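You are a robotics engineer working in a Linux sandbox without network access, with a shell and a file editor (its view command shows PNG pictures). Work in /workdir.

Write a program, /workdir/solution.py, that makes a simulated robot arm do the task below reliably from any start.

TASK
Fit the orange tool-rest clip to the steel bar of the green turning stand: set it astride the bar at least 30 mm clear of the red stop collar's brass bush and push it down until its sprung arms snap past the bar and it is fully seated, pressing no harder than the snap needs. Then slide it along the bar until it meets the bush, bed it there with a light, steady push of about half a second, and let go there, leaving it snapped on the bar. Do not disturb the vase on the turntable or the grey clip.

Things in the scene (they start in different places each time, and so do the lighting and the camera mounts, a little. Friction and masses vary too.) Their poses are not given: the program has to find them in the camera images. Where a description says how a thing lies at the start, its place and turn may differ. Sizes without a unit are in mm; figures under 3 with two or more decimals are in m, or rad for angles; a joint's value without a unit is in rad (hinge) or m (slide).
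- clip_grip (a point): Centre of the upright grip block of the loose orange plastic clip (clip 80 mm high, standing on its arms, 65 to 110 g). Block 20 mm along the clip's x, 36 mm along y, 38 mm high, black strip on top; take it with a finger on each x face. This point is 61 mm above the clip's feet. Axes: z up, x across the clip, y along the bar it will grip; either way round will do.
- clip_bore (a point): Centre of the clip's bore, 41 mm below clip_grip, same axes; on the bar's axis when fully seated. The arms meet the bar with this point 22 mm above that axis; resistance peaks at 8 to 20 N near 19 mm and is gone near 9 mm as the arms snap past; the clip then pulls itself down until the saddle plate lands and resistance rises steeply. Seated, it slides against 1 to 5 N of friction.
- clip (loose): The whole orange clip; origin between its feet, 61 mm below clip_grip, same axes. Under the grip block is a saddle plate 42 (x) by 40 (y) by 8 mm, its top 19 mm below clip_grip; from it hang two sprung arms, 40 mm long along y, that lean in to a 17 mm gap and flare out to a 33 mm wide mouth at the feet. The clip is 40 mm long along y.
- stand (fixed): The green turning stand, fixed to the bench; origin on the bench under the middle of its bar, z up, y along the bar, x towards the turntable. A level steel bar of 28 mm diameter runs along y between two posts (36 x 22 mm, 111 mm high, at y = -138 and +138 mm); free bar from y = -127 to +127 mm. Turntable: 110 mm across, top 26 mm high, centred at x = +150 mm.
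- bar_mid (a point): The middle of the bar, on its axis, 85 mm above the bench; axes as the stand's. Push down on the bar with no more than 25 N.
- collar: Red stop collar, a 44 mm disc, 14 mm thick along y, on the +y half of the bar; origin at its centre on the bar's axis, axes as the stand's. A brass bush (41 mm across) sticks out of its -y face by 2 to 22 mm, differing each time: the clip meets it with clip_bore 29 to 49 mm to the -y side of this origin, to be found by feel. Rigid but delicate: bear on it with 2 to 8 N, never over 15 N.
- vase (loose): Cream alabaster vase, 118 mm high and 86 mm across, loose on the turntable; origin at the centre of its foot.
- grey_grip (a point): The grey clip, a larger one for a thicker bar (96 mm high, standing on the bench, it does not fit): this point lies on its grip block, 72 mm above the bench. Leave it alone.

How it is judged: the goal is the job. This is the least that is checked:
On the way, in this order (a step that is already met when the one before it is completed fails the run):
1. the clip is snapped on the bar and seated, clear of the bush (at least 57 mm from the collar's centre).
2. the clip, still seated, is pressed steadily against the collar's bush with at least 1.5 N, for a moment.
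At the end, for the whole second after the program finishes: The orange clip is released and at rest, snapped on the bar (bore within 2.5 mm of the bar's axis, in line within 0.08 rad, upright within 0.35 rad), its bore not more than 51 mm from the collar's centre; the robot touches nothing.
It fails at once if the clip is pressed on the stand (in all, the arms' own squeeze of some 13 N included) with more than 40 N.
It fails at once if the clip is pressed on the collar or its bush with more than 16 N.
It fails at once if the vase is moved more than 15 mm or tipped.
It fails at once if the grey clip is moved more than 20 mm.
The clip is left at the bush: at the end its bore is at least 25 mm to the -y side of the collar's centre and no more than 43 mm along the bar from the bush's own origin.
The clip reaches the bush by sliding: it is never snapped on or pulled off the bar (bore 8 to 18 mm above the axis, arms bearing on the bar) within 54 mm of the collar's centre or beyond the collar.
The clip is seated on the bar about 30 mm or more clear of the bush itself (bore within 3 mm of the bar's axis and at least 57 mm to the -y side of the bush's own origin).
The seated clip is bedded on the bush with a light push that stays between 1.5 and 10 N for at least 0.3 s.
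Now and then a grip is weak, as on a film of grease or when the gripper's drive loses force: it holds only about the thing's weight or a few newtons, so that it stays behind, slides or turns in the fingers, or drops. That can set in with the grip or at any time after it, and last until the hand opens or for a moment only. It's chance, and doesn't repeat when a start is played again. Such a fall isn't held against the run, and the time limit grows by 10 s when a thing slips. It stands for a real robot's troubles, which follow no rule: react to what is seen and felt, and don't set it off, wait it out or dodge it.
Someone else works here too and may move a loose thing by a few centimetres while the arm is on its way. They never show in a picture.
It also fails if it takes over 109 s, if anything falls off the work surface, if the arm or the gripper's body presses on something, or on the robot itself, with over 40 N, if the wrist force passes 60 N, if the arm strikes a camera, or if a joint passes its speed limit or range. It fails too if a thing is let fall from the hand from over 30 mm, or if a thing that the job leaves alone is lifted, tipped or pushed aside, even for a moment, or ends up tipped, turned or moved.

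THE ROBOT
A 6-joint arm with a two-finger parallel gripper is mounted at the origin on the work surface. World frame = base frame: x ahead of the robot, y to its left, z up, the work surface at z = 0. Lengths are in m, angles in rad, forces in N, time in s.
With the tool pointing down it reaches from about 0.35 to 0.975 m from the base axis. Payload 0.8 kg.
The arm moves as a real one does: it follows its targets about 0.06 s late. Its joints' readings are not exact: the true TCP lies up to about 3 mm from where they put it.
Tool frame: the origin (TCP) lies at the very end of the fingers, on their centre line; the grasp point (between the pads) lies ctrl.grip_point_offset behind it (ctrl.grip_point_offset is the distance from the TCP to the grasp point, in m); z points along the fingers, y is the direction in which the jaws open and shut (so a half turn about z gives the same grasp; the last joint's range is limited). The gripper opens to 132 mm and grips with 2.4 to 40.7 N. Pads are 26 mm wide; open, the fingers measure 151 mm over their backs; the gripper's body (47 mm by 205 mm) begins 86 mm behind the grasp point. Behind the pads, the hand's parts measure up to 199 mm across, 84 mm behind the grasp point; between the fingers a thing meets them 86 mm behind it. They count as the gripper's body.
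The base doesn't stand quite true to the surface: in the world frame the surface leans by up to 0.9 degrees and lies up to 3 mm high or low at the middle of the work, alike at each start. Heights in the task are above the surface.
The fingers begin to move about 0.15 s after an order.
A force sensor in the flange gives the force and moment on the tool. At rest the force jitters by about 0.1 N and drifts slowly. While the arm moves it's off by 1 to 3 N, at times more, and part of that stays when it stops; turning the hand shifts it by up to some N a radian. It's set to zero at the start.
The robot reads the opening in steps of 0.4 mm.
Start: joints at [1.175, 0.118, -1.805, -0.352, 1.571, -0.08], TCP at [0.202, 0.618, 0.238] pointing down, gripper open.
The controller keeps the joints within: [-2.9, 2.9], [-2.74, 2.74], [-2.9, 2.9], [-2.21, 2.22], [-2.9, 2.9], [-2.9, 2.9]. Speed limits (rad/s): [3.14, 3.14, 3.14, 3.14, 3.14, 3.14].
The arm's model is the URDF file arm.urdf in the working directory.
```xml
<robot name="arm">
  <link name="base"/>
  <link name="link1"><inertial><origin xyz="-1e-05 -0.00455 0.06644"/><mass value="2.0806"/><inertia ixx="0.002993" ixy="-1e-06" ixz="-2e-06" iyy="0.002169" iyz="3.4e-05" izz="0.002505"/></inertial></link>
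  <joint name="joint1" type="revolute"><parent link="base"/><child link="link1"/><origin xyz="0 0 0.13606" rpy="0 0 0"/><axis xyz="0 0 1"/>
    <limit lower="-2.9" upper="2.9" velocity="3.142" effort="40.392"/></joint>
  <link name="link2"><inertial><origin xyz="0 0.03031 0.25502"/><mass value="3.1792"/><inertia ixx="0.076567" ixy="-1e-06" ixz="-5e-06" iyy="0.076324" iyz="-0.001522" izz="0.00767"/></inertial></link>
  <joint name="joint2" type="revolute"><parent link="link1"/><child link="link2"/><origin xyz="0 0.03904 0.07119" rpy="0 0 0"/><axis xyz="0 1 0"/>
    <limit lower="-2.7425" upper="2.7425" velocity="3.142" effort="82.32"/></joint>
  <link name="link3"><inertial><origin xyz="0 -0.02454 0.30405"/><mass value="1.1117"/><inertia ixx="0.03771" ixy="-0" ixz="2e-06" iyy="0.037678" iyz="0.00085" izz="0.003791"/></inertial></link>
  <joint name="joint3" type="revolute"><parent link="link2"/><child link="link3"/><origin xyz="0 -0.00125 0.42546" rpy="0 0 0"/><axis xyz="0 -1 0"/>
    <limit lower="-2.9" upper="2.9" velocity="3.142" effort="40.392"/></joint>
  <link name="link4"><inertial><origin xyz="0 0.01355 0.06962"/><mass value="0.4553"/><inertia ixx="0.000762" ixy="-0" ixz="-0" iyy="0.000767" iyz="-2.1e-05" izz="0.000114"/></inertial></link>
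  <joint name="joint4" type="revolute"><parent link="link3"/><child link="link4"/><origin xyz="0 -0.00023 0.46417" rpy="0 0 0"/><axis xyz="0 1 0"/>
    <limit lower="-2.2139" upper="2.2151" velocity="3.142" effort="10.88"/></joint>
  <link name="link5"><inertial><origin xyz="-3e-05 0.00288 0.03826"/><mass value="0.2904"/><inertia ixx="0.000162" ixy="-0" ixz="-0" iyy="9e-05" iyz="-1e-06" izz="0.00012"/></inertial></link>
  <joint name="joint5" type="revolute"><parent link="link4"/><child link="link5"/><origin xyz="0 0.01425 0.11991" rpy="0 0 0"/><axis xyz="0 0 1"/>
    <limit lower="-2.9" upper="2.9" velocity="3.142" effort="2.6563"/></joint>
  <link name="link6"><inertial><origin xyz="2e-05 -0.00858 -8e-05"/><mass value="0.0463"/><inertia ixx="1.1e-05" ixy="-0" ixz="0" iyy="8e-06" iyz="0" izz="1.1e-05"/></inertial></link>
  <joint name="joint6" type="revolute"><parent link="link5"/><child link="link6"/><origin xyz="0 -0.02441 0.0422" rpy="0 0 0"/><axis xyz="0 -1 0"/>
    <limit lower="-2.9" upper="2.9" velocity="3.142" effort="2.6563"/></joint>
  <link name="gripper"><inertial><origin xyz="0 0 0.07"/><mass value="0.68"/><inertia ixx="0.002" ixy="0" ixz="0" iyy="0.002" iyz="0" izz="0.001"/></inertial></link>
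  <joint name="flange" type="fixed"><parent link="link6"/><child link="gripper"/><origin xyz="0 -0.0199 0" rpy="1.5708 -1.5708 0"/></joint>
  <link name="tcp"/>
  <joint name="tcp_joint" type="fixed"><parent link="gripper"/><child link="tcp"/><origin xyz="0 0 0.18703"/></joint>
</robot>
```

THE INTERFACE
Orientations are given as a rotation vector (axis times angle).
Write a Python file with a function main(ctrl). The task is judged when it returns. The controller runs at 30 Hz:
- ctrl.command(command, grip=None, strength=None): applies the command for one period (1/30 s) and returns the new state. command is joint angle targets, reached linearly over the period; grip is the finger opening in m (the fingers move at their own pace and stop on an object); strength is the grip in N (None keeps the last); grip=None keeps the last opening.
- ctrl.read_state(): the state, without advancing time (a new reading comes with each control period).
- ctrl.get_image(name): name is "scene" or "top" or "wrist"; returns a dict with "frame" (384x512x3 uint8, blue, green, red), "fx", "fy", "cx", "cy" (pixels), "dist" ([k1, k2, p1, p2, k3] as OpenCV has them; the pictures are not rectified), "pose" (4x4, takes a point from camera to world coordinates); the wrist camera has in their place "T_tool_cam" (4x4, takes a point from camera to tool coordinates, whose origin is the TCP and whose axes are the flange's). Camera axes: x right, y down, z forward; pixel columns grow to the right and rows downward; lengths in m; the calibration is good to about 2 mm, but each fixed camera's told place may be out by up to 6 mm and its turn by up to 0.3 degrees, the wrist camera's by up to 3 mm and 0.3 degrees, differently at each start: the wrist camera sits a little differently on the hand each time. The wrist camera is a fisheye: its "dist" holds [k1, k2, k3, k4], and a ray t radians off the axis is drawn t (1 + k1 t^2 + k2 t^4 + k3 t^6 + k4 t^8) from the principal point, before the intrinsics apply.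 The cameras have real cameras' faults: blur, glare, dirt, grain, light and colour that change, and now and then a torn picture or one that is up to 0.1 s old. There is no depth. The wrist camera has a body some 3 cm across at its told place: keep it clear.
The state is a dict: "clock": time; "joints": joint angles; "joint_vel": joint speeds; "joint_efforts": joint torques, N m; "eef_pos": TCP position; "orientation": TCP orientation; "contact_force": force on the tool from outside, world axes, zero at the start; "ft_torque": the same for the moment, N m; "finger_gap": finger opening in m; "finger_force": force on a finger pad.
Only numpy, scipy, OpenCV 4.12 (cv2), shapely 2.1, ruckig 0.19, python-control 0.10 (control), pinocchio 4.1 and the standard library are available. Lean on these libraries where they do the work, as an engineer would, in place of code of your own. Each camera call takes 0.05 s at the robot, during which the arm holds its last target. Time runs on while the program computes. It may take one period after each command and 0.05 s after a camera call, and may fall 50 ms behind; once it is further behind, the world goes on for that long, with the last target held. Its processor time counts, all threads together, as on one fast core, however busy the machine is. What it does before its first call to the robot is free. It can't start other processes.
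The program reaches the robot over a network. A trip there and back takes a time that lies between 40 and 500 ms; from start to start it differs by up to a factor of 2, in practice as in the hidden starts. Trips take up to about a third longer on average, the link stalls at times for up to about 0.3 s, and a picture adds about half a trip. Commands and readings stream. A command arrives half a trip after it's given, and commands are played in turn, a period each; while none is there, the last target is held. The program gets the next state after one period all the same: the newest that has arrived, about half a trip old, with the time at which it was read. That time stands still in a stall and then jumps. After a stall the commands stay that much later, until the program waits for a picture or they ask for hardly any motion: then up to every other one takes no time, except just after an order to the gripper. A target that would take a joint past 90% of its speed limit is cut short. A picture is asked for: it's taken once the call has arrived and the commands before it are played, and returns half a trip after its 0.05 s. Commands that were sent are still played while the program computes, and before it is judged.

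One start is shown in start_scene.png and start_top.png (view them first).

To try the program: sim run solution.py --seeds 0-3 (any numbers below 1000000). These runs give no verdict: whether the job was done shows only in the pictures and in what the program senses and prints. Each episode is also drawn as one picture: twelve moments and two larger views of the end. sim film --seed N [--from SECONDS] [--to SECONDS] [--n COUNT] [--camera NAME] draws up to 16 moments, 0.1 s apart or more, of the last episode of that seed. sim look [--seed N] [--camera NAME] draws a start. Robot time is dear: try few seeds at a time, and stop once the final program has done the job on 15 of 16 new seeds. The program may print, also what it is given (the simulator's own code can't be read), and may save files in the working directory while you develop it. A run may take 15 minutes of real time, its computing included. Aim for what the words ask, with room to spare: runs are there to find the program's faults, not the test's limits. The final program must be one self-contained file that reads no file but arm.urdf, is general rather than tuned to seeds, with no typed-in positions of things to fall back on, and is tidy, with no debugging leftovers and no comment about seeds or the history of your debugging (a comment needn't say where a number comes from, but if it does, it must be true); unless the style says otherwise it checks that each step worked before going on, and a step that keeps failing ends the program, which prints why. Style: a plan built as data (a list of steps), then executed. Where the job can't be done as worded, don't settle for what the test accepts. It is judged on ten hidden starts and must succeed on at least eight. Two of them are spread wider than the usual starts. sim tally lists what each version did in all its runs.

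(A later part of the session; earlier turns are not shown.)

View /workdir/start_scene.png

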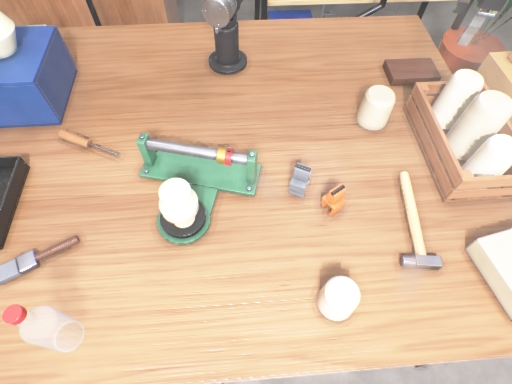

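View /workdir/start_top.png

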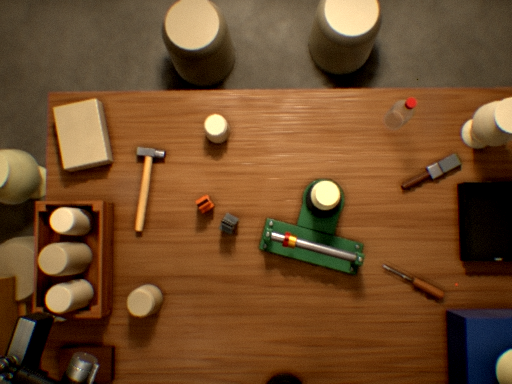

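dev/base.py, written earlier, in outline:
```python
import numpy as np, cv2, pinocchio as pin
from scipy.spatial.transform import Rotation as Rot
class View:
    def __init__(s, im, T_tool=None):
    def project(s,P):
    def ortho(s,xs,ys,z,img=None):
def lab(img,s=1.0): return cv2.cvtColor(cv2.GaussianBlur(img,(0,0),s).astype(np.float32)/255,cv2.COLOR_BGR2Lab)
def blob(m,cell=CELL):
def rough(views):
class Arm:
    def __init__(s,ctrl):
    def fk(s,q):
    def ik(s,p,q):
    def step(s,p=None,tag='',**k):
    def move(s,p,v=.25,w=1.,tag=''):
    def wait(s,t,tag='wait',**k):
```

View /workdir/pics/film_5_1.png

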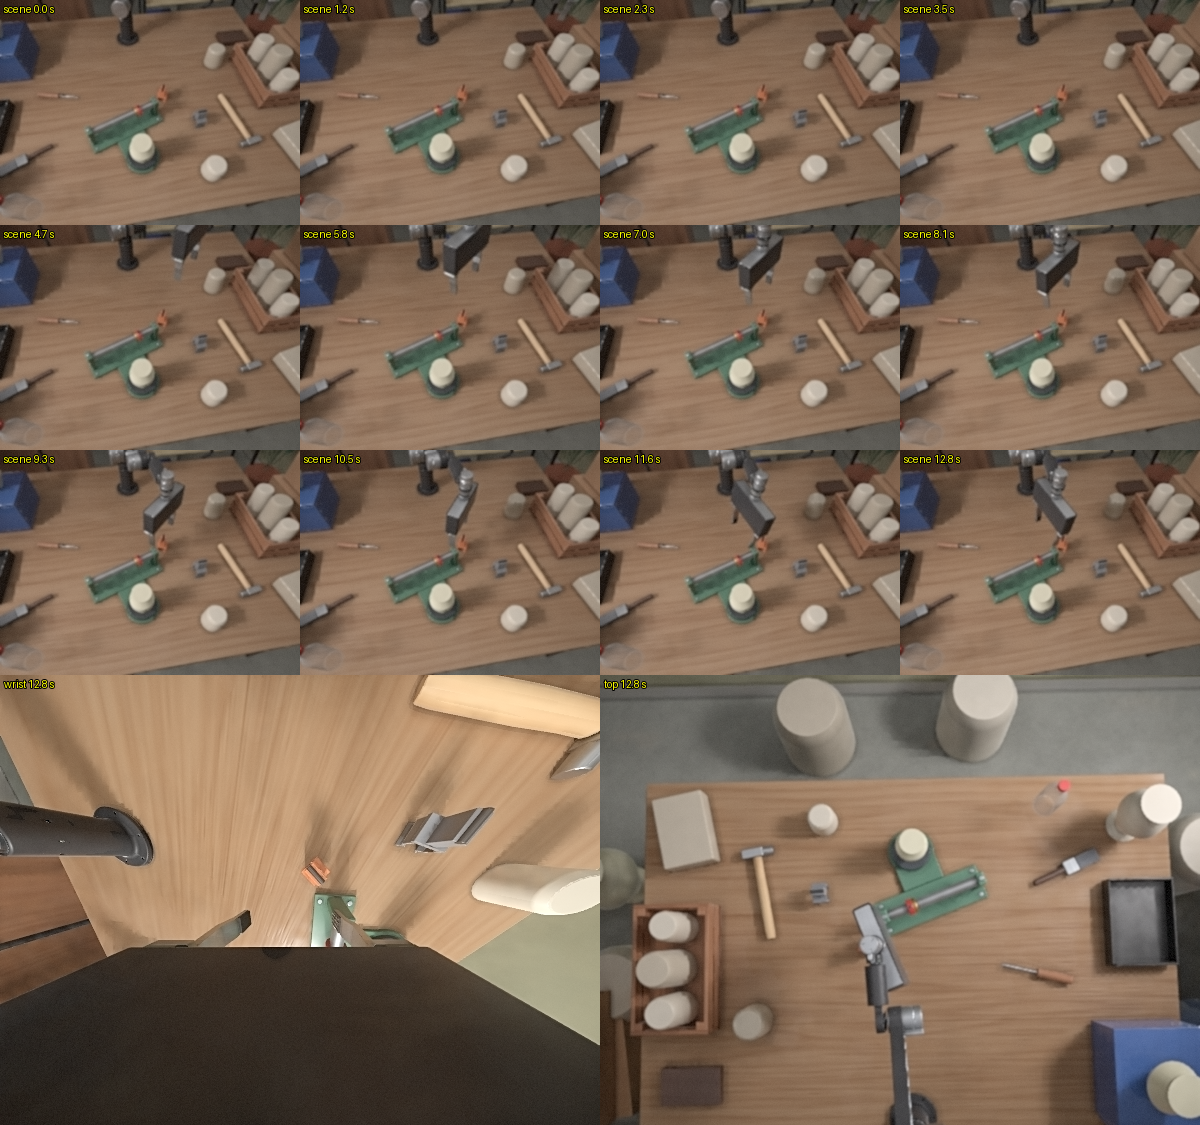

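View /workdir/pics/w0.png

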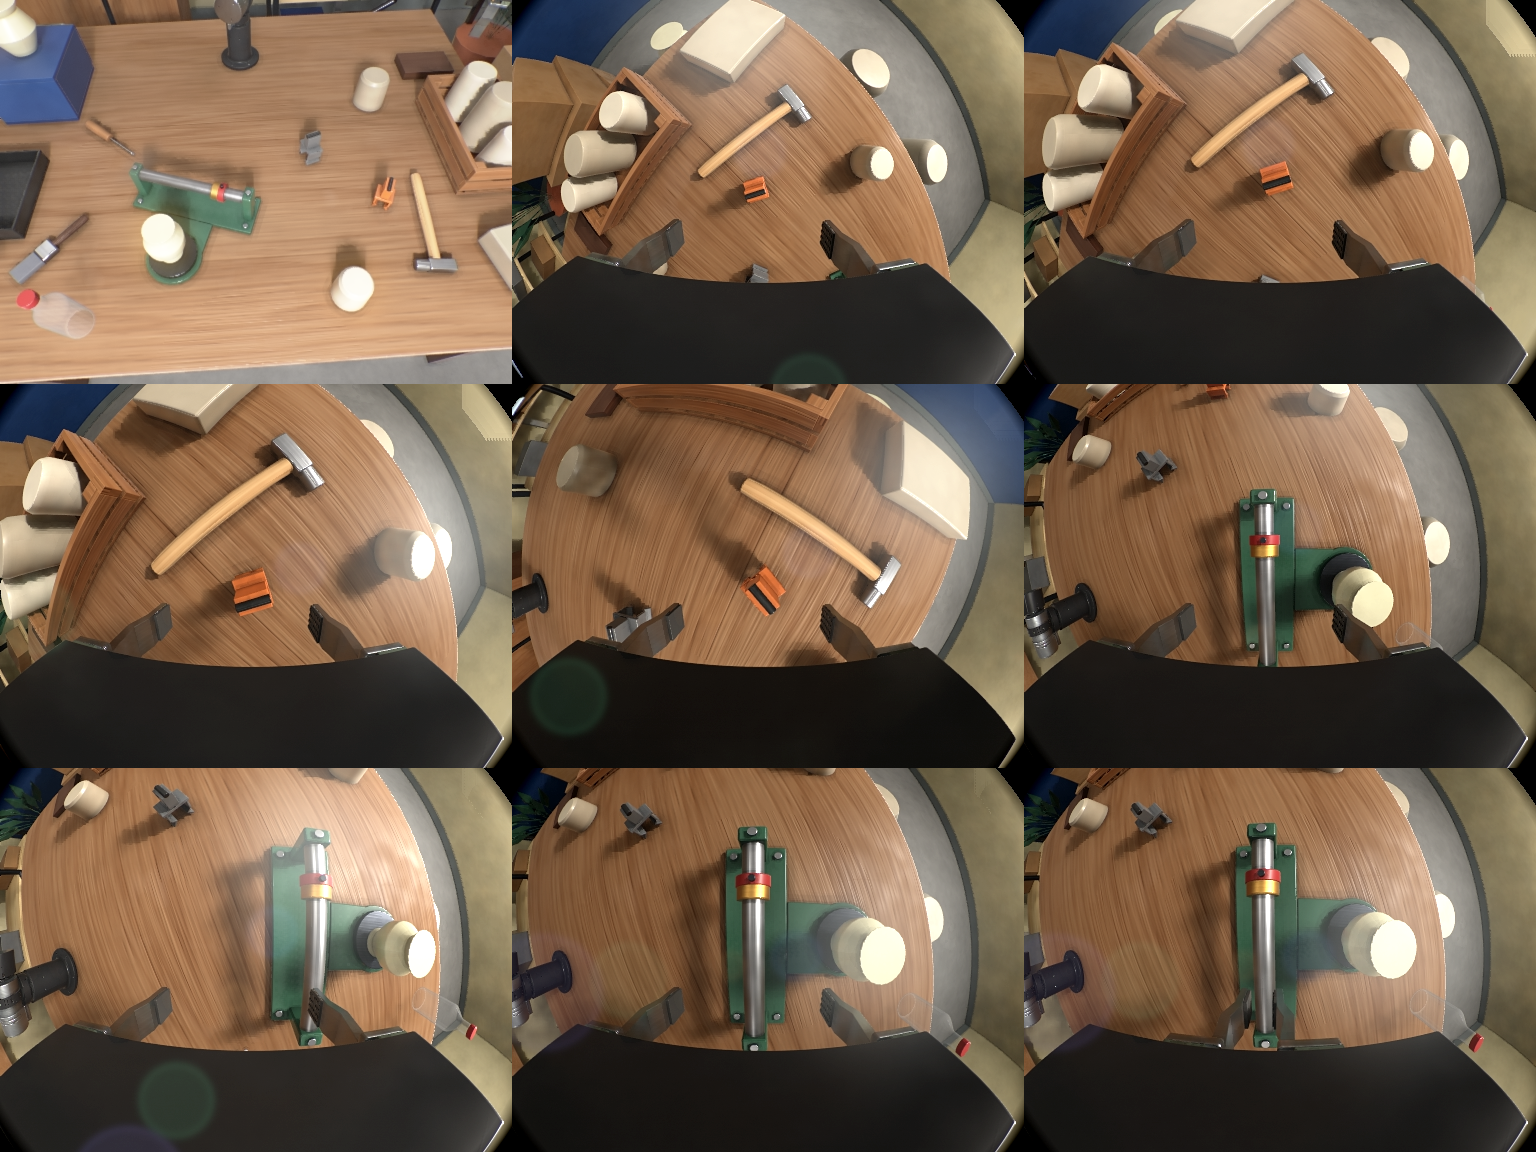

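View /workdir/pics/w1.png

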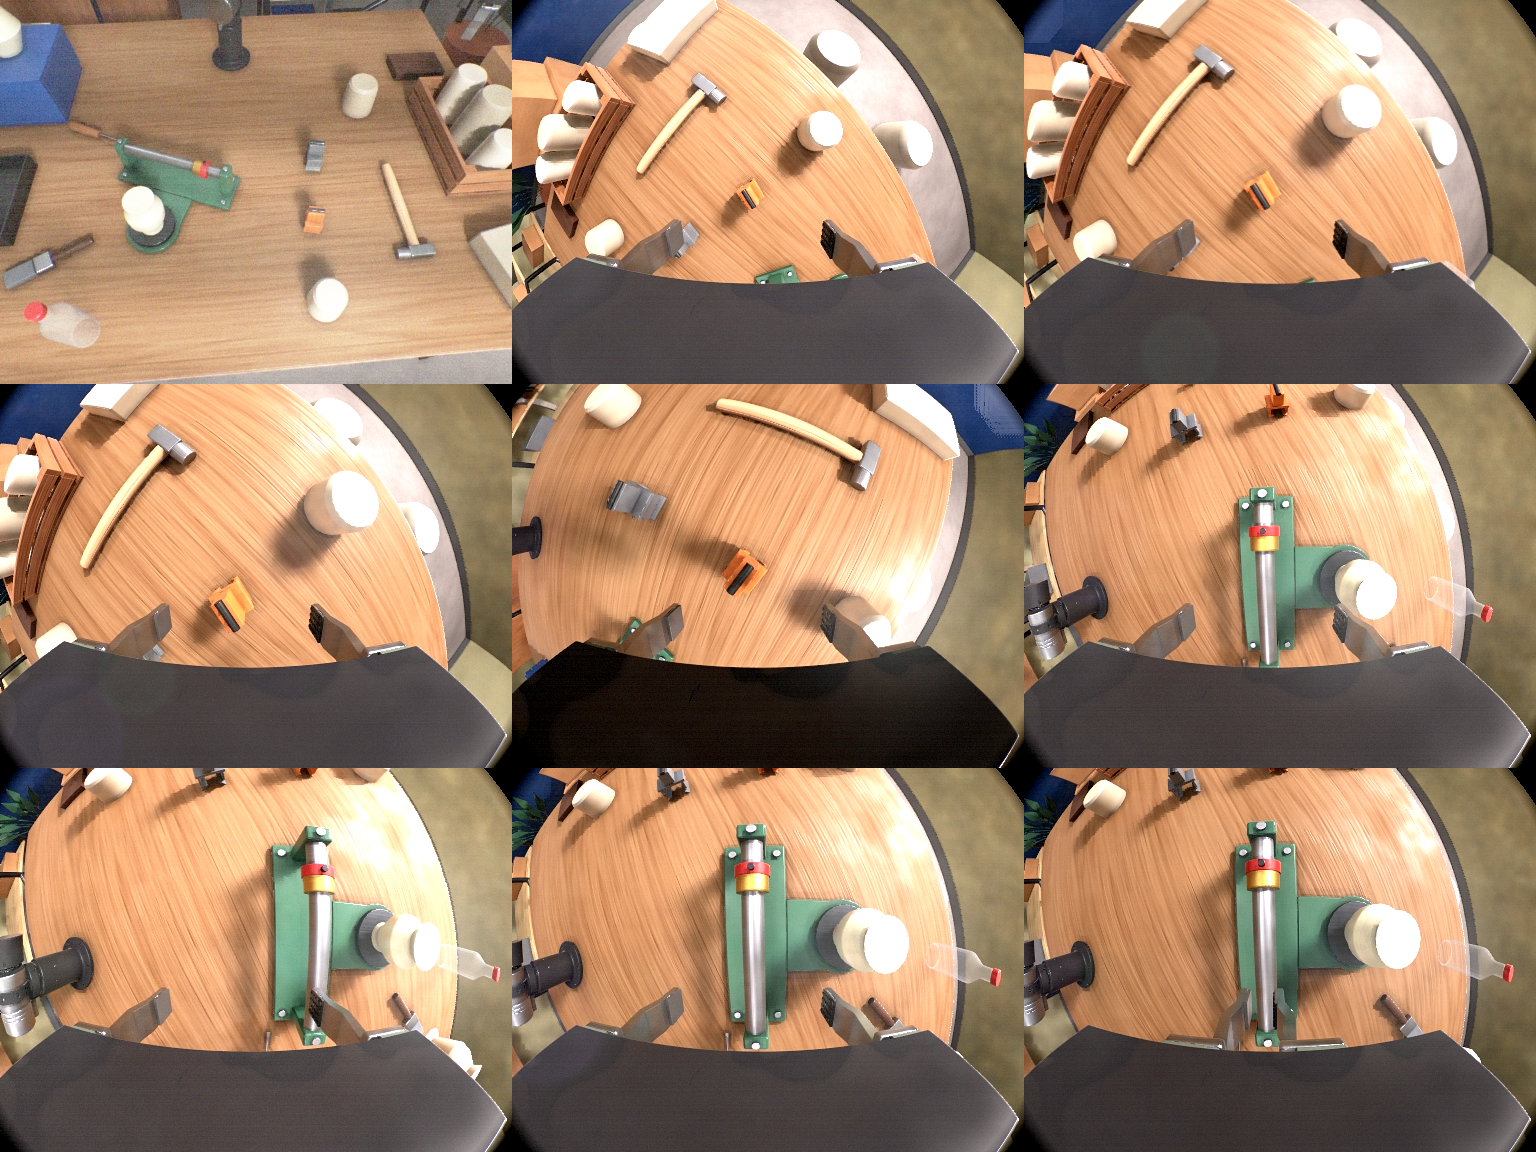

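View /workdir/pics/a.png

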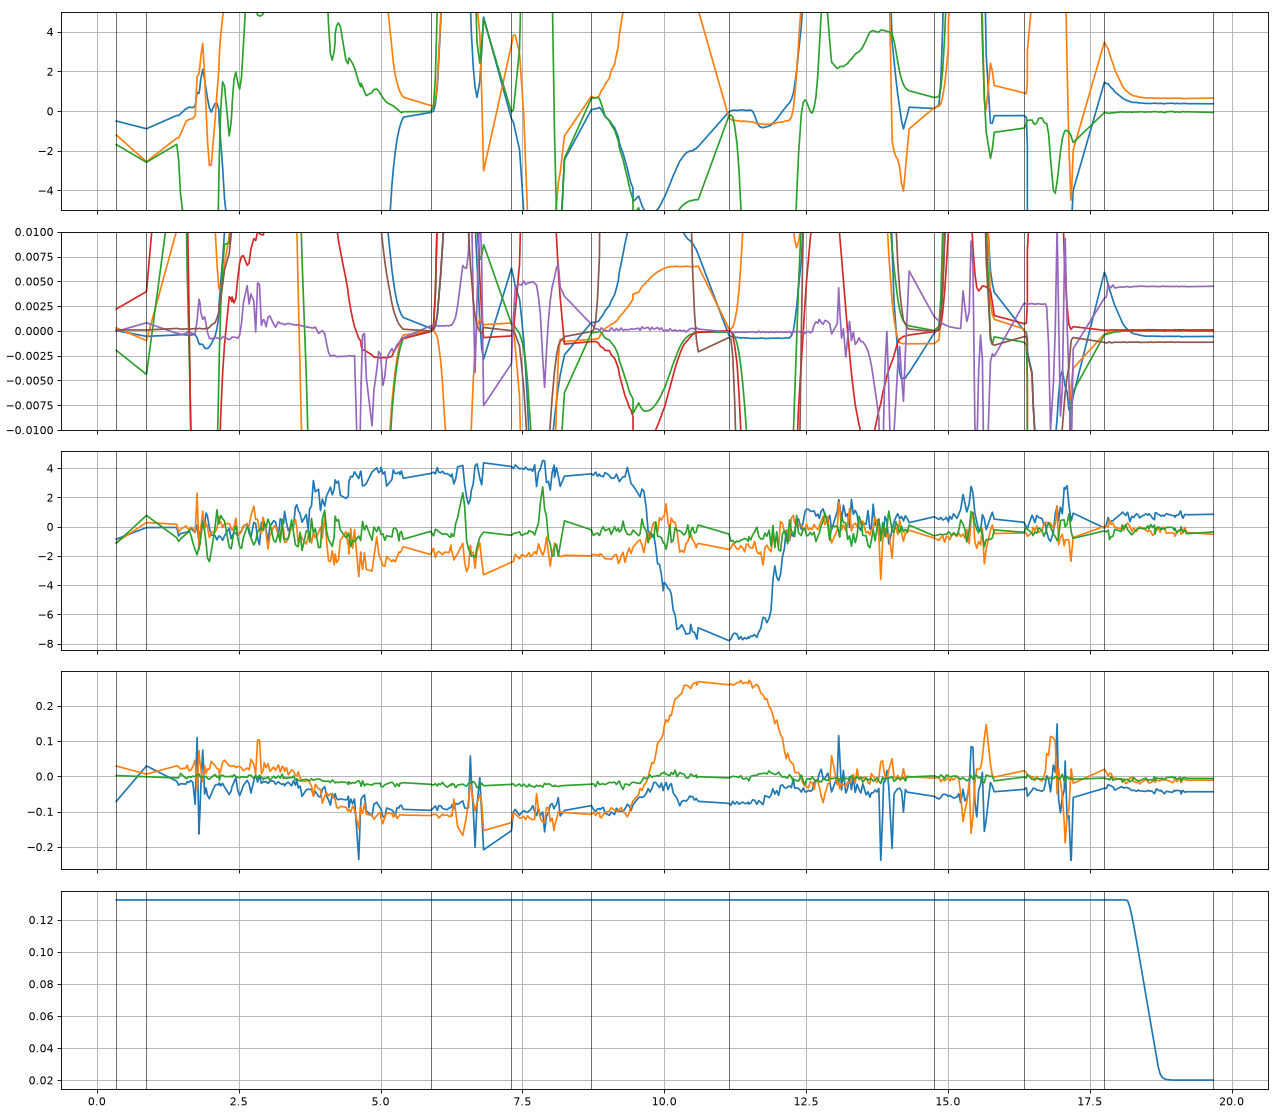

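```bash
cd /workdir; cat > dev/t4.py <<'E'
import pickle,glob,sys,time; sys.path.insert(0,'dev')
from base import *
rows=[];r2=[]
for k,f in enumerate(sorted(glob.glob('data/p1*'))):
    d=pickle.load(open(f,'rb')); ims=[p[1]['frame'] for p in d['pics']]
    z=lambda i,x,y,w,h,s:cv2.resize(ims[i][y:y+h,x:x+w],None,fx=s,fy=s,interpolation=cv2.INTER_CUBIC)
    rows.append(np.hstack([z(3,205,145,80,80,6),z(4,200,175,80,80,6),z(5,203,158,80,80,6)]))
    r2+= [z(7,255,45,100,245,4),z(9,195,45,100,245,4)]
cv2.imwrite('pics/a.png',np.vstack(rows));cv2.imwrite('pics/b.png',np.hstack(r2))
E
python3 dev/t4.py
```

View /workdir/pics/a.png

View /workdir/pics/b.png

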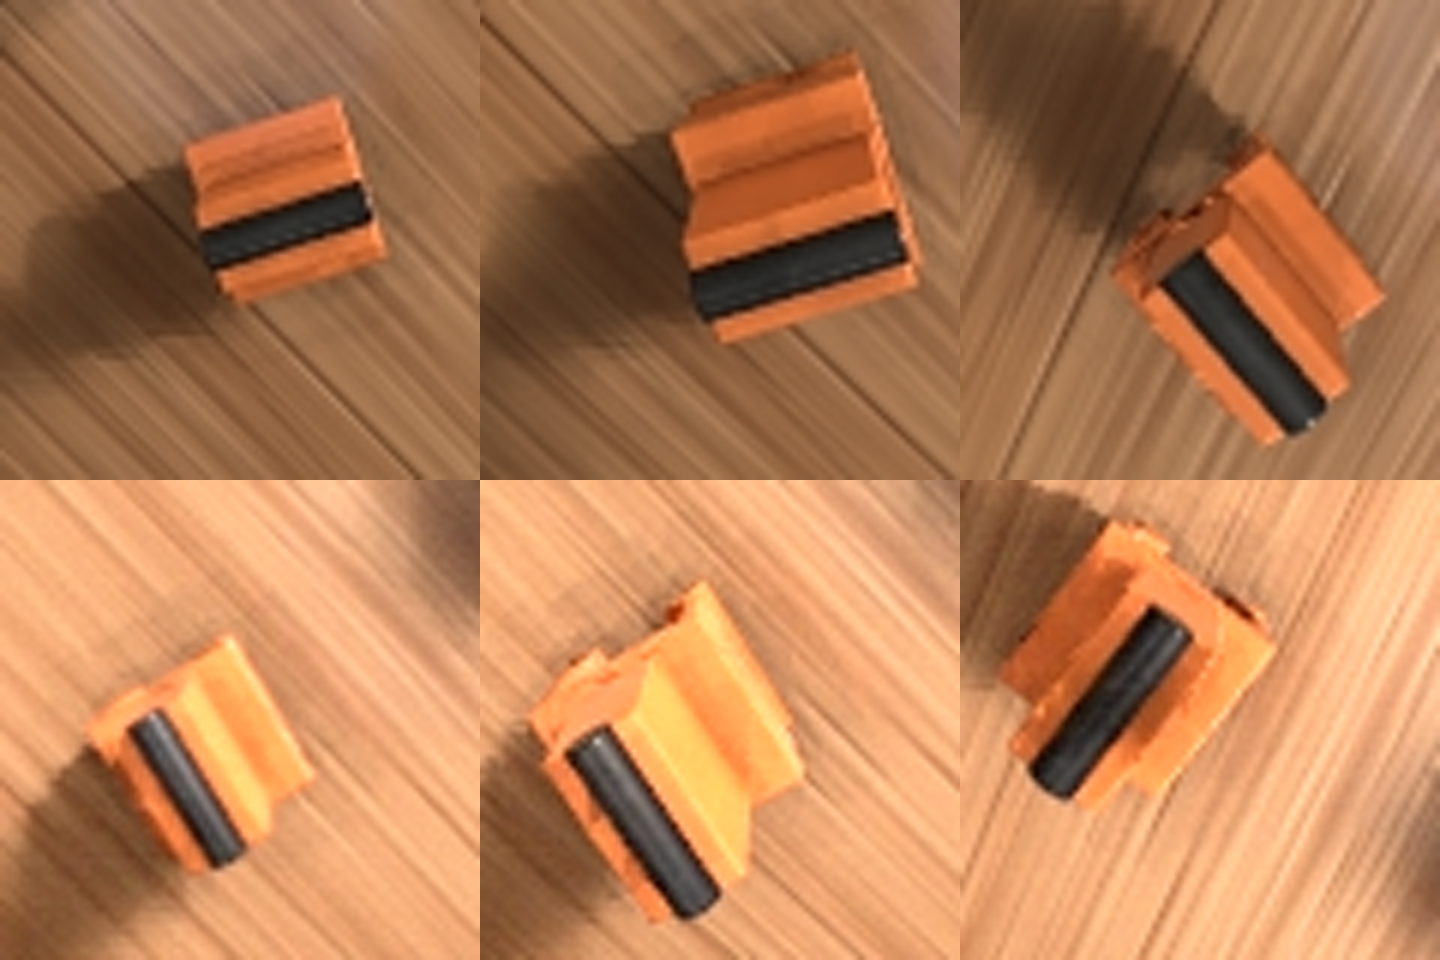

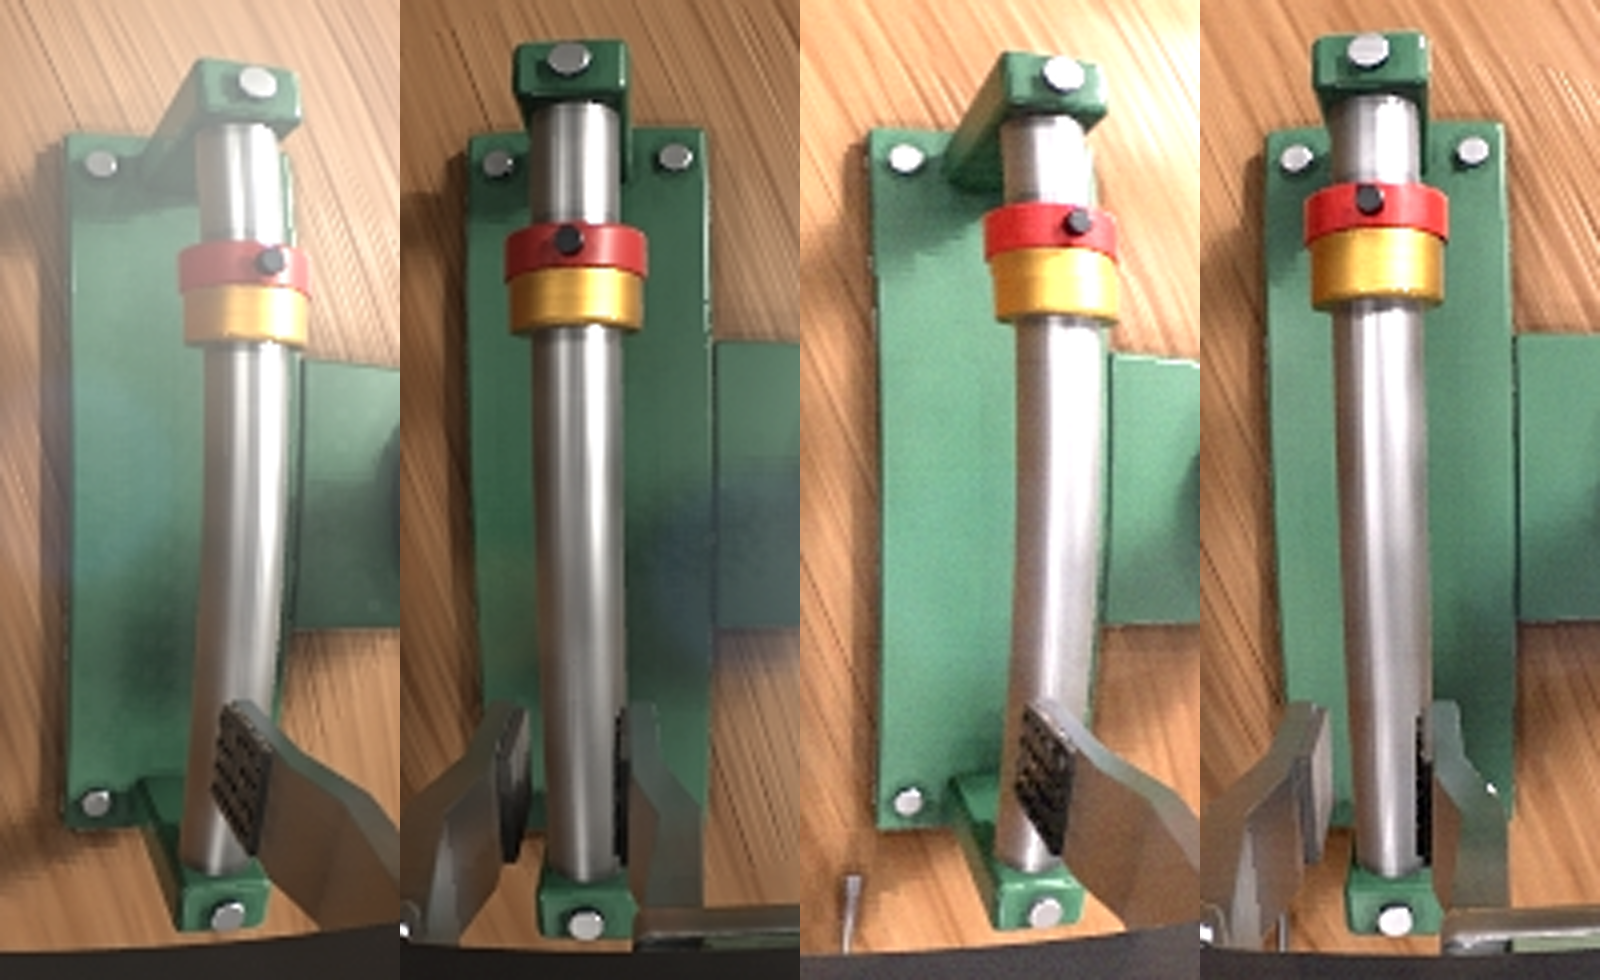

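```bash
cd /workdir; cat > dev/vis.py <<'E'
import itertools
from dataclasses import dataclass

import cv2
import numpy as np
import pinocchio as pin
from scipy.ndimage import gaussian_filter1d
from scipy.spatial import ConvexHull
from scipy.spatial.transform import Rotation

MM = 1e-3

# ---------------------------------------------------------------- geometry

def pose(xyz=(0, 0, 0), rotvec=(0, 0, 0)):
    T = np.eye(4)
    T[:3, :3] = Rotation.from_rotvec(rotvec).as_matrix()
    T[:3, 3] = xyz
    return T


def apply(T, points):
    return np.asarray(points, float) @ T[:3, :3].T + T[:3, 3]


def unit(v):
    return v / np.linalg.norm(v, axis=-1, keepdims=True)


inv = np.linalg.inv
NOTHING, ORANGE, BLACK, GREEN, STEEL, HIDDEN = range(6)


class Solid:
    """A convex part of one material: the hull of some corners given in mm."""

    def __init__(self, material, corners):
        self.material = material
        self.corners = np.array(corners, float) * MM
        hull = ConvexHull(self.corners)
        self.planes = np.unique(hull.equations.round(9), axis=0)
        pairs = [(i, j, np.delete(hull.simplices[i], k))
                 for i, row in enumerate(hull.neighbors) for k, j in enumerate(row) if i < j]
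        self.edges = np.array([self.corners[ends] for _, _, ends in pairs])
        self.edge_planes = np.array([hull.equations[[i, j]] for i, j, _ in pairs])

    def depth(self, eye, rays):
        """Distance along each ray at which it enters the solid, inf for a miss."""
        slope = rays @ self.planes[:, :3].T + 1e-12
        t = -(self.planes[:, :3] @ eye + self.planes[:, 3]) / slope
        enter = np.where(slope < 0, t, 0).max(axis=1)
        leave = np.where(slope > 0, t, np.inf).min(axis=1)
        return np.where(enter < leave, enter, np.inf)

    def outline(self, eye, spacing):
        """Evenly spaced points of the outline seen from the eye, and the outward normals."""
        facing = self.edge_planes @ np.append(eye, 1) > 0
        start, end = self.edges[facing[:, 0] != facing[:, 1]].transpose(1, 0, 2)
        reach = np.cumsum(np.linalg.norm(end - start, axis=1))
        along = np.arange(spacing / 2, reach[-1], spacing)
        k = np.searchsorted(reach, along)
        tangents = unit(end - start)[k]
        points = end[k] - tangents * (reach[k] - along)[:, None]
        normals = unit(np.cross(tangents, points - eye))
        outward = np.sum(normals * (points - self.corners.mean(axis=0)), axis=1, keepdims=True)
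        return points, normals * np.sign(outward)


def box(material, xs, ys, zs):
    return Solid(material, list(itertools.product(xs, ys, zs)))


def prism(material, section, ys):
    return Solid(material, [(x, y, z) for x, z in section for y in ys])


def rod(material, radius, z, ys, arc=2 * np.pi):
    angles = np.linspace(0, arc, 33)
    return prism(material, zip(radius * np.cos(angles), z + radius * np.sin(angles)), ys)


def first_hit(solids, eye, points):
    """Material and distance of the first solid met on each line of sight."""
    rays = unit(points - eye)
    depths = np.array([solid.depth(eye, rays) for solid in solids])
    materials = np.array([solid.material for solid in solids])[depths.argmin(axis=0)]
    nearest = depths.min(axis=0)
    return np.where(np.isinf(nearest), NOTHING, materials), nearest


CLIP = [
    box(ORANGE, (-10, 10), (-18, 18), (42, 80)),
    box(ORANGE, (-21, 21), (-20, 20), (34, 42)),
    rod(BLACK, 4, 80, (-18, 18), arc=np.pi),
] + [prism(ORANGE, [(side * x, z) for x, z in section], (-20, 20))
     for side in (-1, 1)
     for section in ([(17, 34), (21, 34), (12.5, 9), (8.5, 9)],
                     [(8.5, 9), (12.5, 9), (19, 2), (16.5, 0)])]

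STAND = [
    box(GREEN, (-50, 50), (-155, 155), (0, 12)),
    box(GREEN, (50, 150), (-58, 58), (0, 10)),
    box(GREEN, (-18, 18), (127, 149), (12, 111)),
    box(GREEN, (-18, 18), (-149, -127), (12, 111)),
    rod(STEEL, 14, 85, (-127, 127)),
    box(HIDDEN, (100, 220), (-66, 66), (0, 146)),
]


def hand_solids(gap):
    """Generous bounds of the gripper in the tool frame, for masking the wrist picture."""
    inner = gap / MM / 2
    fingers = [Solid(HIDDEN, [(x * half, side * (inner + y), z) for x in (-1, 1)
                              for half, z, back in ((16, 3, 13), (20, -98, 36))
                              for y in (-1.5, back)]) for side in (-1, 1)]
    return fingers + [box(HIDDEN, (-27, 27), (-105, 105), (-190, -94))]


# ---------------------------------------------------------------- vision

class View:
    """One picture with its camera model and the camera's pose in the world."""

    def __init__(self, image, tool, gap):
        self.bgr = image["frame"].astype(np.float32)
        self.lab = cv2.cvtColor(self.bgr / 255, cv2.COLOR_BGR2Lab)
        blue, green, red = cv2.split(cv2.GaussianBlur(self.bgr, (0, 0), 0.8))
        self.orange = (red - 0.5 * green - 0.5 * blue) / (red + 20) ** 0.7
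        self.K = np.array([[image["fx"], 0, image["cx"]], [0, image["fy"], image["cy"]], [0, 0, 1]])
        self.dist = np.array(image["dist"], float)
        on_wrist = "T_tool_cam" in image
        self.lens = cv2.fisheye if on_wrist else cv2
        self.camera = tool @ image["T_tool_cam"] if on_wrist else np.array(image["pose"])
        self.eye = self.camera[:3, 3]
        self.tool = tool
        self.hand = hand_solids(gap)

    def project(self, points):
        local = apply(inv(self.camera), points).reshape(-1, 1, 3)
        local[..., 2] = np.maximum(local[..., 2], MM)
        pixels = self.lens.projectPoints(local, np.zeros(3), np.zeros(3), self.K, self.dist)[0]
        return pixels.reshape(np.shape(points)[:-1] + (2,))

    def sees(self, points):
        """Which points are inside the picture and not behind the hand."""
        to_tool = inv(self.tool)
        eye, local = apply(to_tool, self.eye), apply(to_tool, points).reshape(-1, 3)
        clear = first_hit(self.hand, eye, local)[0] == NOTHING
        ahead = unit(points - self.eye) @ self.camera[:3, 2] > np.cos(1.25)
        pixels = self.project(points)
        framed = np.all((pixels > 1) & (pixels < np.array(self.bgr.shape[1::-1]) - 2), axis=-1)
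        return clear.reshape(framed.shape) & ahead & framed

    def sample(self, layer, points):
        """Values of a picture layer at a two-dimensional array of world points."""
        return cv2.remap(layer, self.project(points).astype(np.float32), None, cv2.INTER_LINEAR)


def contour(solids, T, view, spacing):
    """Visible boundaries between materials: model points, normals and the kind of boundary."""
    eye = apply(inv(T), view.eye)
    outlines = [(s.material, *s.outline(eye, spacing)) for s in solids if s.material != HIDDEN]
    own = np.concatenate([np.full(len(p), material) for material, p, _ in outlines])
    points = np.vstack([p for _, p, _ in outlines])
    normals = np.vstack([n for _, _, n in outlines])
    inside, _ = first_hit(solids, eye, points - 0.5 * MM * normals)
    outside, _ = first_hit(solids, eye, points + 0.5 * MM * normals)
    _, beyond = first_hit(solids, eye, points + 0.02 * MM * normals)
    keep = ((inside == own) & (outside != own) & (outside != HIDDEN)
            & (beyond > np.linalg.norm(points - eye, axis=1) - MM) & view.sees(apply(T, points)))
    return points[keep], normals[keep], (10 * own + outside)[keep]


def edge_offsets(view, points, normals, kinds, reach):
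    """Distance along each normal to the colour step in the picture, and the step's weight."""
    pixel = np.linalg.norm(points - view.eye, axis=1) / view.K[0, 0]
    steps = np.arange(-reach - 3, reach + 3.1, 0.5)
    lines = points[:, None] + (pixel[:, None] * steps)[..., None] * normals[:, None]
    colours = view.sample(view.lab, lines)
    response = np.zeros(colours.shape[:2])
    for kind in np.unique(kinds):
        group = colours[kinds == kind]
        inner = group[:, (steps <= -1) & (steps >= -4)].reshape(-1, 3)
        outer = group[:, (steps >= 1) & (steps <= 4)].reshape(-1, 3)
        scatter = np.cov(inner.T) + np.cov(outer.T) + 9 * np.eye(3)
        discriminant = np.linalg.solve(scatter, outer.mean(axis=0) - inner.mean(axis=0))
        slope = gaussian_filter1d(group @ discriminant, 1.6, axis=1, order=1)
        response[kinds == kind] = slope / max(np.median(slope.max(axis=1)), 0.05)
    nearby = response * np.exp(-0.5 * (steps / reach) ** 2)
    k, rows = nearby[:, 1:-1].argmax(axis=1) + 1, np.arange(len(points))
    before, peak, after = nearby[rows, k - 1], nearby[rows, k], nearby[rows, k + 1]
    fraction = np.clip(0.5 * (after - before) / np.maximum(2 * peak - before - after, 1e-9), -1, 1)
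    return (steps[k] + 0.5 * fraction) * pixel, np.clip(peak, 0, 1) ** 2, pixel


def fit_pose(solids, guess, views, slack, spacing, reaches=(6, 4, 3, 2, 2)):
    """Pull a model's contour onto the pictures' edges.

    slack is the expected error of the guess along and about the model's axes.
    Returns the pose and the share of the contour that lies on an edge.
    """
    T, agreement = guess, 0.0
    stiffness = np.diag(np.array(slack, float) ** -2)
    for reach in reaches:
        rows = []
        for view in views:
            points, normals, kinds = contour(solids, T, view, spacing)
            if len(points) >= 10:
                offset, weight, pixel = edge_offsets(
                    view, apply(T, points), normals @ T[:3, :3].T, kinds, reach)
                scaled = np.c_[normals, np.cross(points, normals), offset] / pixel[:, None]
                rows.append(np.c_[scaled, weight])
        if not rows:
            return guess, 0.0
        rows = np.vstack(rows)
        J, error, weight = rows[:, :6], rows[:, 6], rows[:, 7]
        moved = pin.log6(pin.SE3(inv(guess) @ T)).vector
        step = np.zeros(6)
        for _ in range(8):
            trust = weight / (1 + ((error - J @ step) / (0.3 * reach)) ** 2)
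            step = np.linalg.solve(J.T * trust @ J + stiffness,
                                   J.T * trust @ error - stiffness @ moved)
        T = T @ pose(step[:3], step[3:])
        agreement = np.mean((np.abs(error - J @ step) < 1) & (weight > 0.1))
    return T, agreement


def plane_grid(centre, half, cell, z):
    """Square grid of world points on a level plane; rows run along x."""
    ticks = np.arange(-round(half / cell), round(half / cell) + 1) * cell
    x, y = np.meshgrid(centre[0] + ticks, centre[1] + ticks, indexing="ij")
    return np.stack([x, y, np.full_like(x, z)], axis=-1)


RESTS = {
    "upright": (pose(), np.pi),
    "on its end": (pose((0, 40 * MM, 20 * MM), (np.pi / 2, 0, 0)), 2 * np.pi),
    "on its side": (pose((-40 * MM, 0, 21 * MM), (0, np.pi / 2, 0)), 2 * np.pi),
}


def clip_template(T, eye, centre, half, cell):
    """The clip as seen from the eye, drawn on the level plane through centre."""
    n = round(half / cell)
    template = np.zeros((2 * n + 1, 2 * n + 1), np.float32)
    parts = [(apply(T, solid.corners), solid.material) for solid in CLIP]
    for corners, material in sorted(parts, key=lambda p: -np.linalg.norm(p[0].mean(axis=0) - eye)):
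        flat = eye + (corners - eye) * (centre[2] - eye[2]) / (corners[:, 2:] - eye[2])
        pixels = np.round(((flat - centre)[:, 1::-1] / cell + n) * 16).astype(np.int32)
        cv2.fillConvexPoly(template, cv2.convexHull(pixels), 1 if material == ORANGE else -1, shift=4)
    return cv2.GaussianBlur(template, (0, 0), 1)


def match_clip(view, near, radius, rests):
    """Best match of the resting clip within radius of a point on the bench: score, rest, pose."""
    cell, half = 1.5 * MM, 54 * MM
    centre = np.array(near) + (0, 0, 40 * MM)
    grid = plane_grid(centre, half + radius, cell, centre[2])
    seen = view.sees(grid)
    orange = view.sample(view.orange, grid)
    orange = np.where(seen, np.clip(orange - np.median(orange), -0.5, 1), 0).astype(np.float32)
    matches, n = [], round(half / cell)
    for rest in rests:
        lie, turn = RESTS[rest]
        for yaw in np.arange(0, turn, np.radians(7.5)):
            template = clip_template(pose(near, (0, 0, yaw)) @ lie, view.eye, centre, half, cell)
            _, score, _, (j, i) = cv2.minMaxLoc(
                cv2.matchTemplate(orange, np.maximum(template, -0.5), cv2.TM_CCOEFF_NORMED))
            matches.append((score, rest, pose((*grid[i + n, j + n, :2], near[2]), (0, 0, yaw)) @ lie))
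    return max(matches, key=lambda match: match[0])
E
cat > dev/draw.py <<'E'
import cv2,numpy as np
def overlay(S,solids,T,v,sp,scale,size=None):
    p,n,k=S.contour(solids,T,v,sp)
    uv=v.project(S.apply(T,p)) if len(p) else np.array([[256.,192]]); c=(uv.min(0)+uv.max(0))/2
    w,h=size; x0,y0=int(c[0]-w/2),int(c[1]-h/2)
    im=cv2.warpAffine(v.bgr.astype(np.uint8),np.array([[scale,0,-x0*scale],[0,scale,-y0*scale]],float),(int(w*scale),int(h*scale)),flags=cv2.INTER_CUBIC)
    for u in (uv-(x0,y0))*scale: cv2.circle(im,(int(round(u[0])),int(round(u[1]))),1,(255,0,0) ,-1)
    return im
E
cat > dev/t5.py <<'E'
import pickle,glob,sys,time; sys.path.insert(0,'dev')
from vis import *; import vis; from draw import overlay
cv2.setNumThreads(1)
np.set_printoptions(precision=2,suppress=True,linewidth=200)
sh=lambda T:(T[:3,3]*1e3,Rotation.from_matrix(T[:3,:3]).as_euler('xyz',degrees=True))
rows=[];r2=[]
for k,f in enumerate(sorted(glob.glob('data/p1*'))):
    d=pickle.load(open(f,'rb')); V=[View(p[1],p[2],p[3]['finger_gap']) for p in d['pics']]
    row=[]
    for v in V[2:6]:
        t=time.process_time()
        print([round(match_clip(v,(*d['c'][0,:2],0),.05,[r])[0],2) for r in RESTS],end=' ')
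        s,r,T=match_clip(v,(*d['c'][0,:2],0),.05,['upright']); t1=time.process_time()
        T,a=fit_pose(CLIP,T,[v],(.01,.01,.003,.003,.003,.2),.002)
        print(r,*sh(T),a,t1-t,time.process_time()-t1); row.append(overlay(vis,CLIP,T,v,.002,5,(76,76)))
    print('all',*sh(fit_pose(CLIP,T,V[3:6],(.01,.01,.01,.003,.003,.2),.002)[0]))
    rows.append(np.hstack(row))
    st=d['st']; T0=pose((st[1],st[2],0),(0,0,st[3]))
    for vs in ([V[6]],[V[7]],[V[8]],[V[9]],V[6:]):
        t=time.process_time(); T,a=fit_pose(STAND,T0,vs,(.02,.02,.005,.01,.01,.1),.005,(10,6,4,3,2,2)); print(*sh(T),a,time.process_time()-t)
    r2+=[overlay(vis,STAND,T,v,.005,3.5,(110,260)) for v in (V[7],V[9])]
cv2.imwrite('pics/a.png',np.vstack(rows));cv2.imwrite('pics/b.png',np.hstack(r2))
E
OMP_NUM_THREADS=1 python3 dev/t5.py
```

View /workdir/pics/a.png

View /workdir/pics/b.png

```text
[0.91, 0.6, 0.58] upright [598.28 328.69   0.07] [-0.04  0.   64.32] 1.0 0.19338041000000006 0.020876000000000006
[0.9, 0.55, 0.51] upright [612.34 318.72  -1.64] [-0.   -0.01 64.04] 0.99375 0.18259821899999995 0.02054338
[0.93, 0.58, 0.58] upright [613.99 320.51   0.89] [-0.03 -0.03 64.47] 0.954248366013072 0.18780855000000007 0.020726690000000048
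[0.93, 0.59, 0.52] upright [617.32 319.3    1.37] [-0.08 -0.15 62.91] 0.9953488372093023 0.18504900000000002 0.02116585000000004
all [614.3  320.17   1.3 ] [-0.14 -0.22 65.51]
[ 572.19 -134.47   -6.03] [ -0.01  -0.68 -19.33] 0.8818565400843882 0.023789249999999873
[ 571.68 -138.56   -7.77] [  0.09  -0.75 -19.41] 0.824 0.024824619999999964
[ 571.49 -141.16   -5.42] [ -0.51  -0.72 -19.71] 0.8705035971223022 0.02527812000000007
[ 572.27 -133.9    -6.11] [ -0.2   -0.62 -19.33] 0.8418803418803419 0.023721710000000007
[ 572.55 -135.18   -6.51] [ -0.21  -0.81 -19.34] 0.7948463825569871 0.09483992000000008
[0.56, 0.42, 0.32] upright [643.29 165.06  -1.54] [ -0.03  -0.08 165.12] 0.9257142857142857 0.18507046999999988 0.020374520000000063
[0.7, 0.43, 0.32] upright [642.47 159.09  -4.95] [ -0.06  -0.16 166.47] 0.9571428571428572 0.1833591600000002 0.02074284000000004
[0.7, 0.38, 0.37] upright [645.29 164.71   2.1 ] [ -0.04   0.07 166.14] 0.9726775956284153 0.18393020000000027 0.020272149999999822
[0.88, 0.6, 0.51] upright [646.53 163.57  -0.66] [ -0.02  -0.04 166.3 ] 0.9634146341463414 0.18430488999999994 0.019881470000000068
all [645.82 164.89   4.05] [ -0.01  -0.17 165.96]
[ 483.15 -161.81   -6.06] [  0.04  -0.25 -22.45] 0.834061135371179 0.022994659999999723
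[ 484.01 -163.63   -4.15] [ -0.31  -0.17 -22.72] 0.7836734693877551 0.025638989999999584
[ 483.23 -163.83   -4.51] [ -0.35  -0.3  -22.59] 0.8829787234042553 0.026484780000000097
[ 483.46 -161.5    -5.35] [ -0.19  -0.22 -22.58] 0.8403361344537815 0.025512800000000002
[ 483.4  -163.27   -2.8 ] [ -0.26  -0.4  -22.5 ] 0.8512145748987854 0.09599716999999997
```

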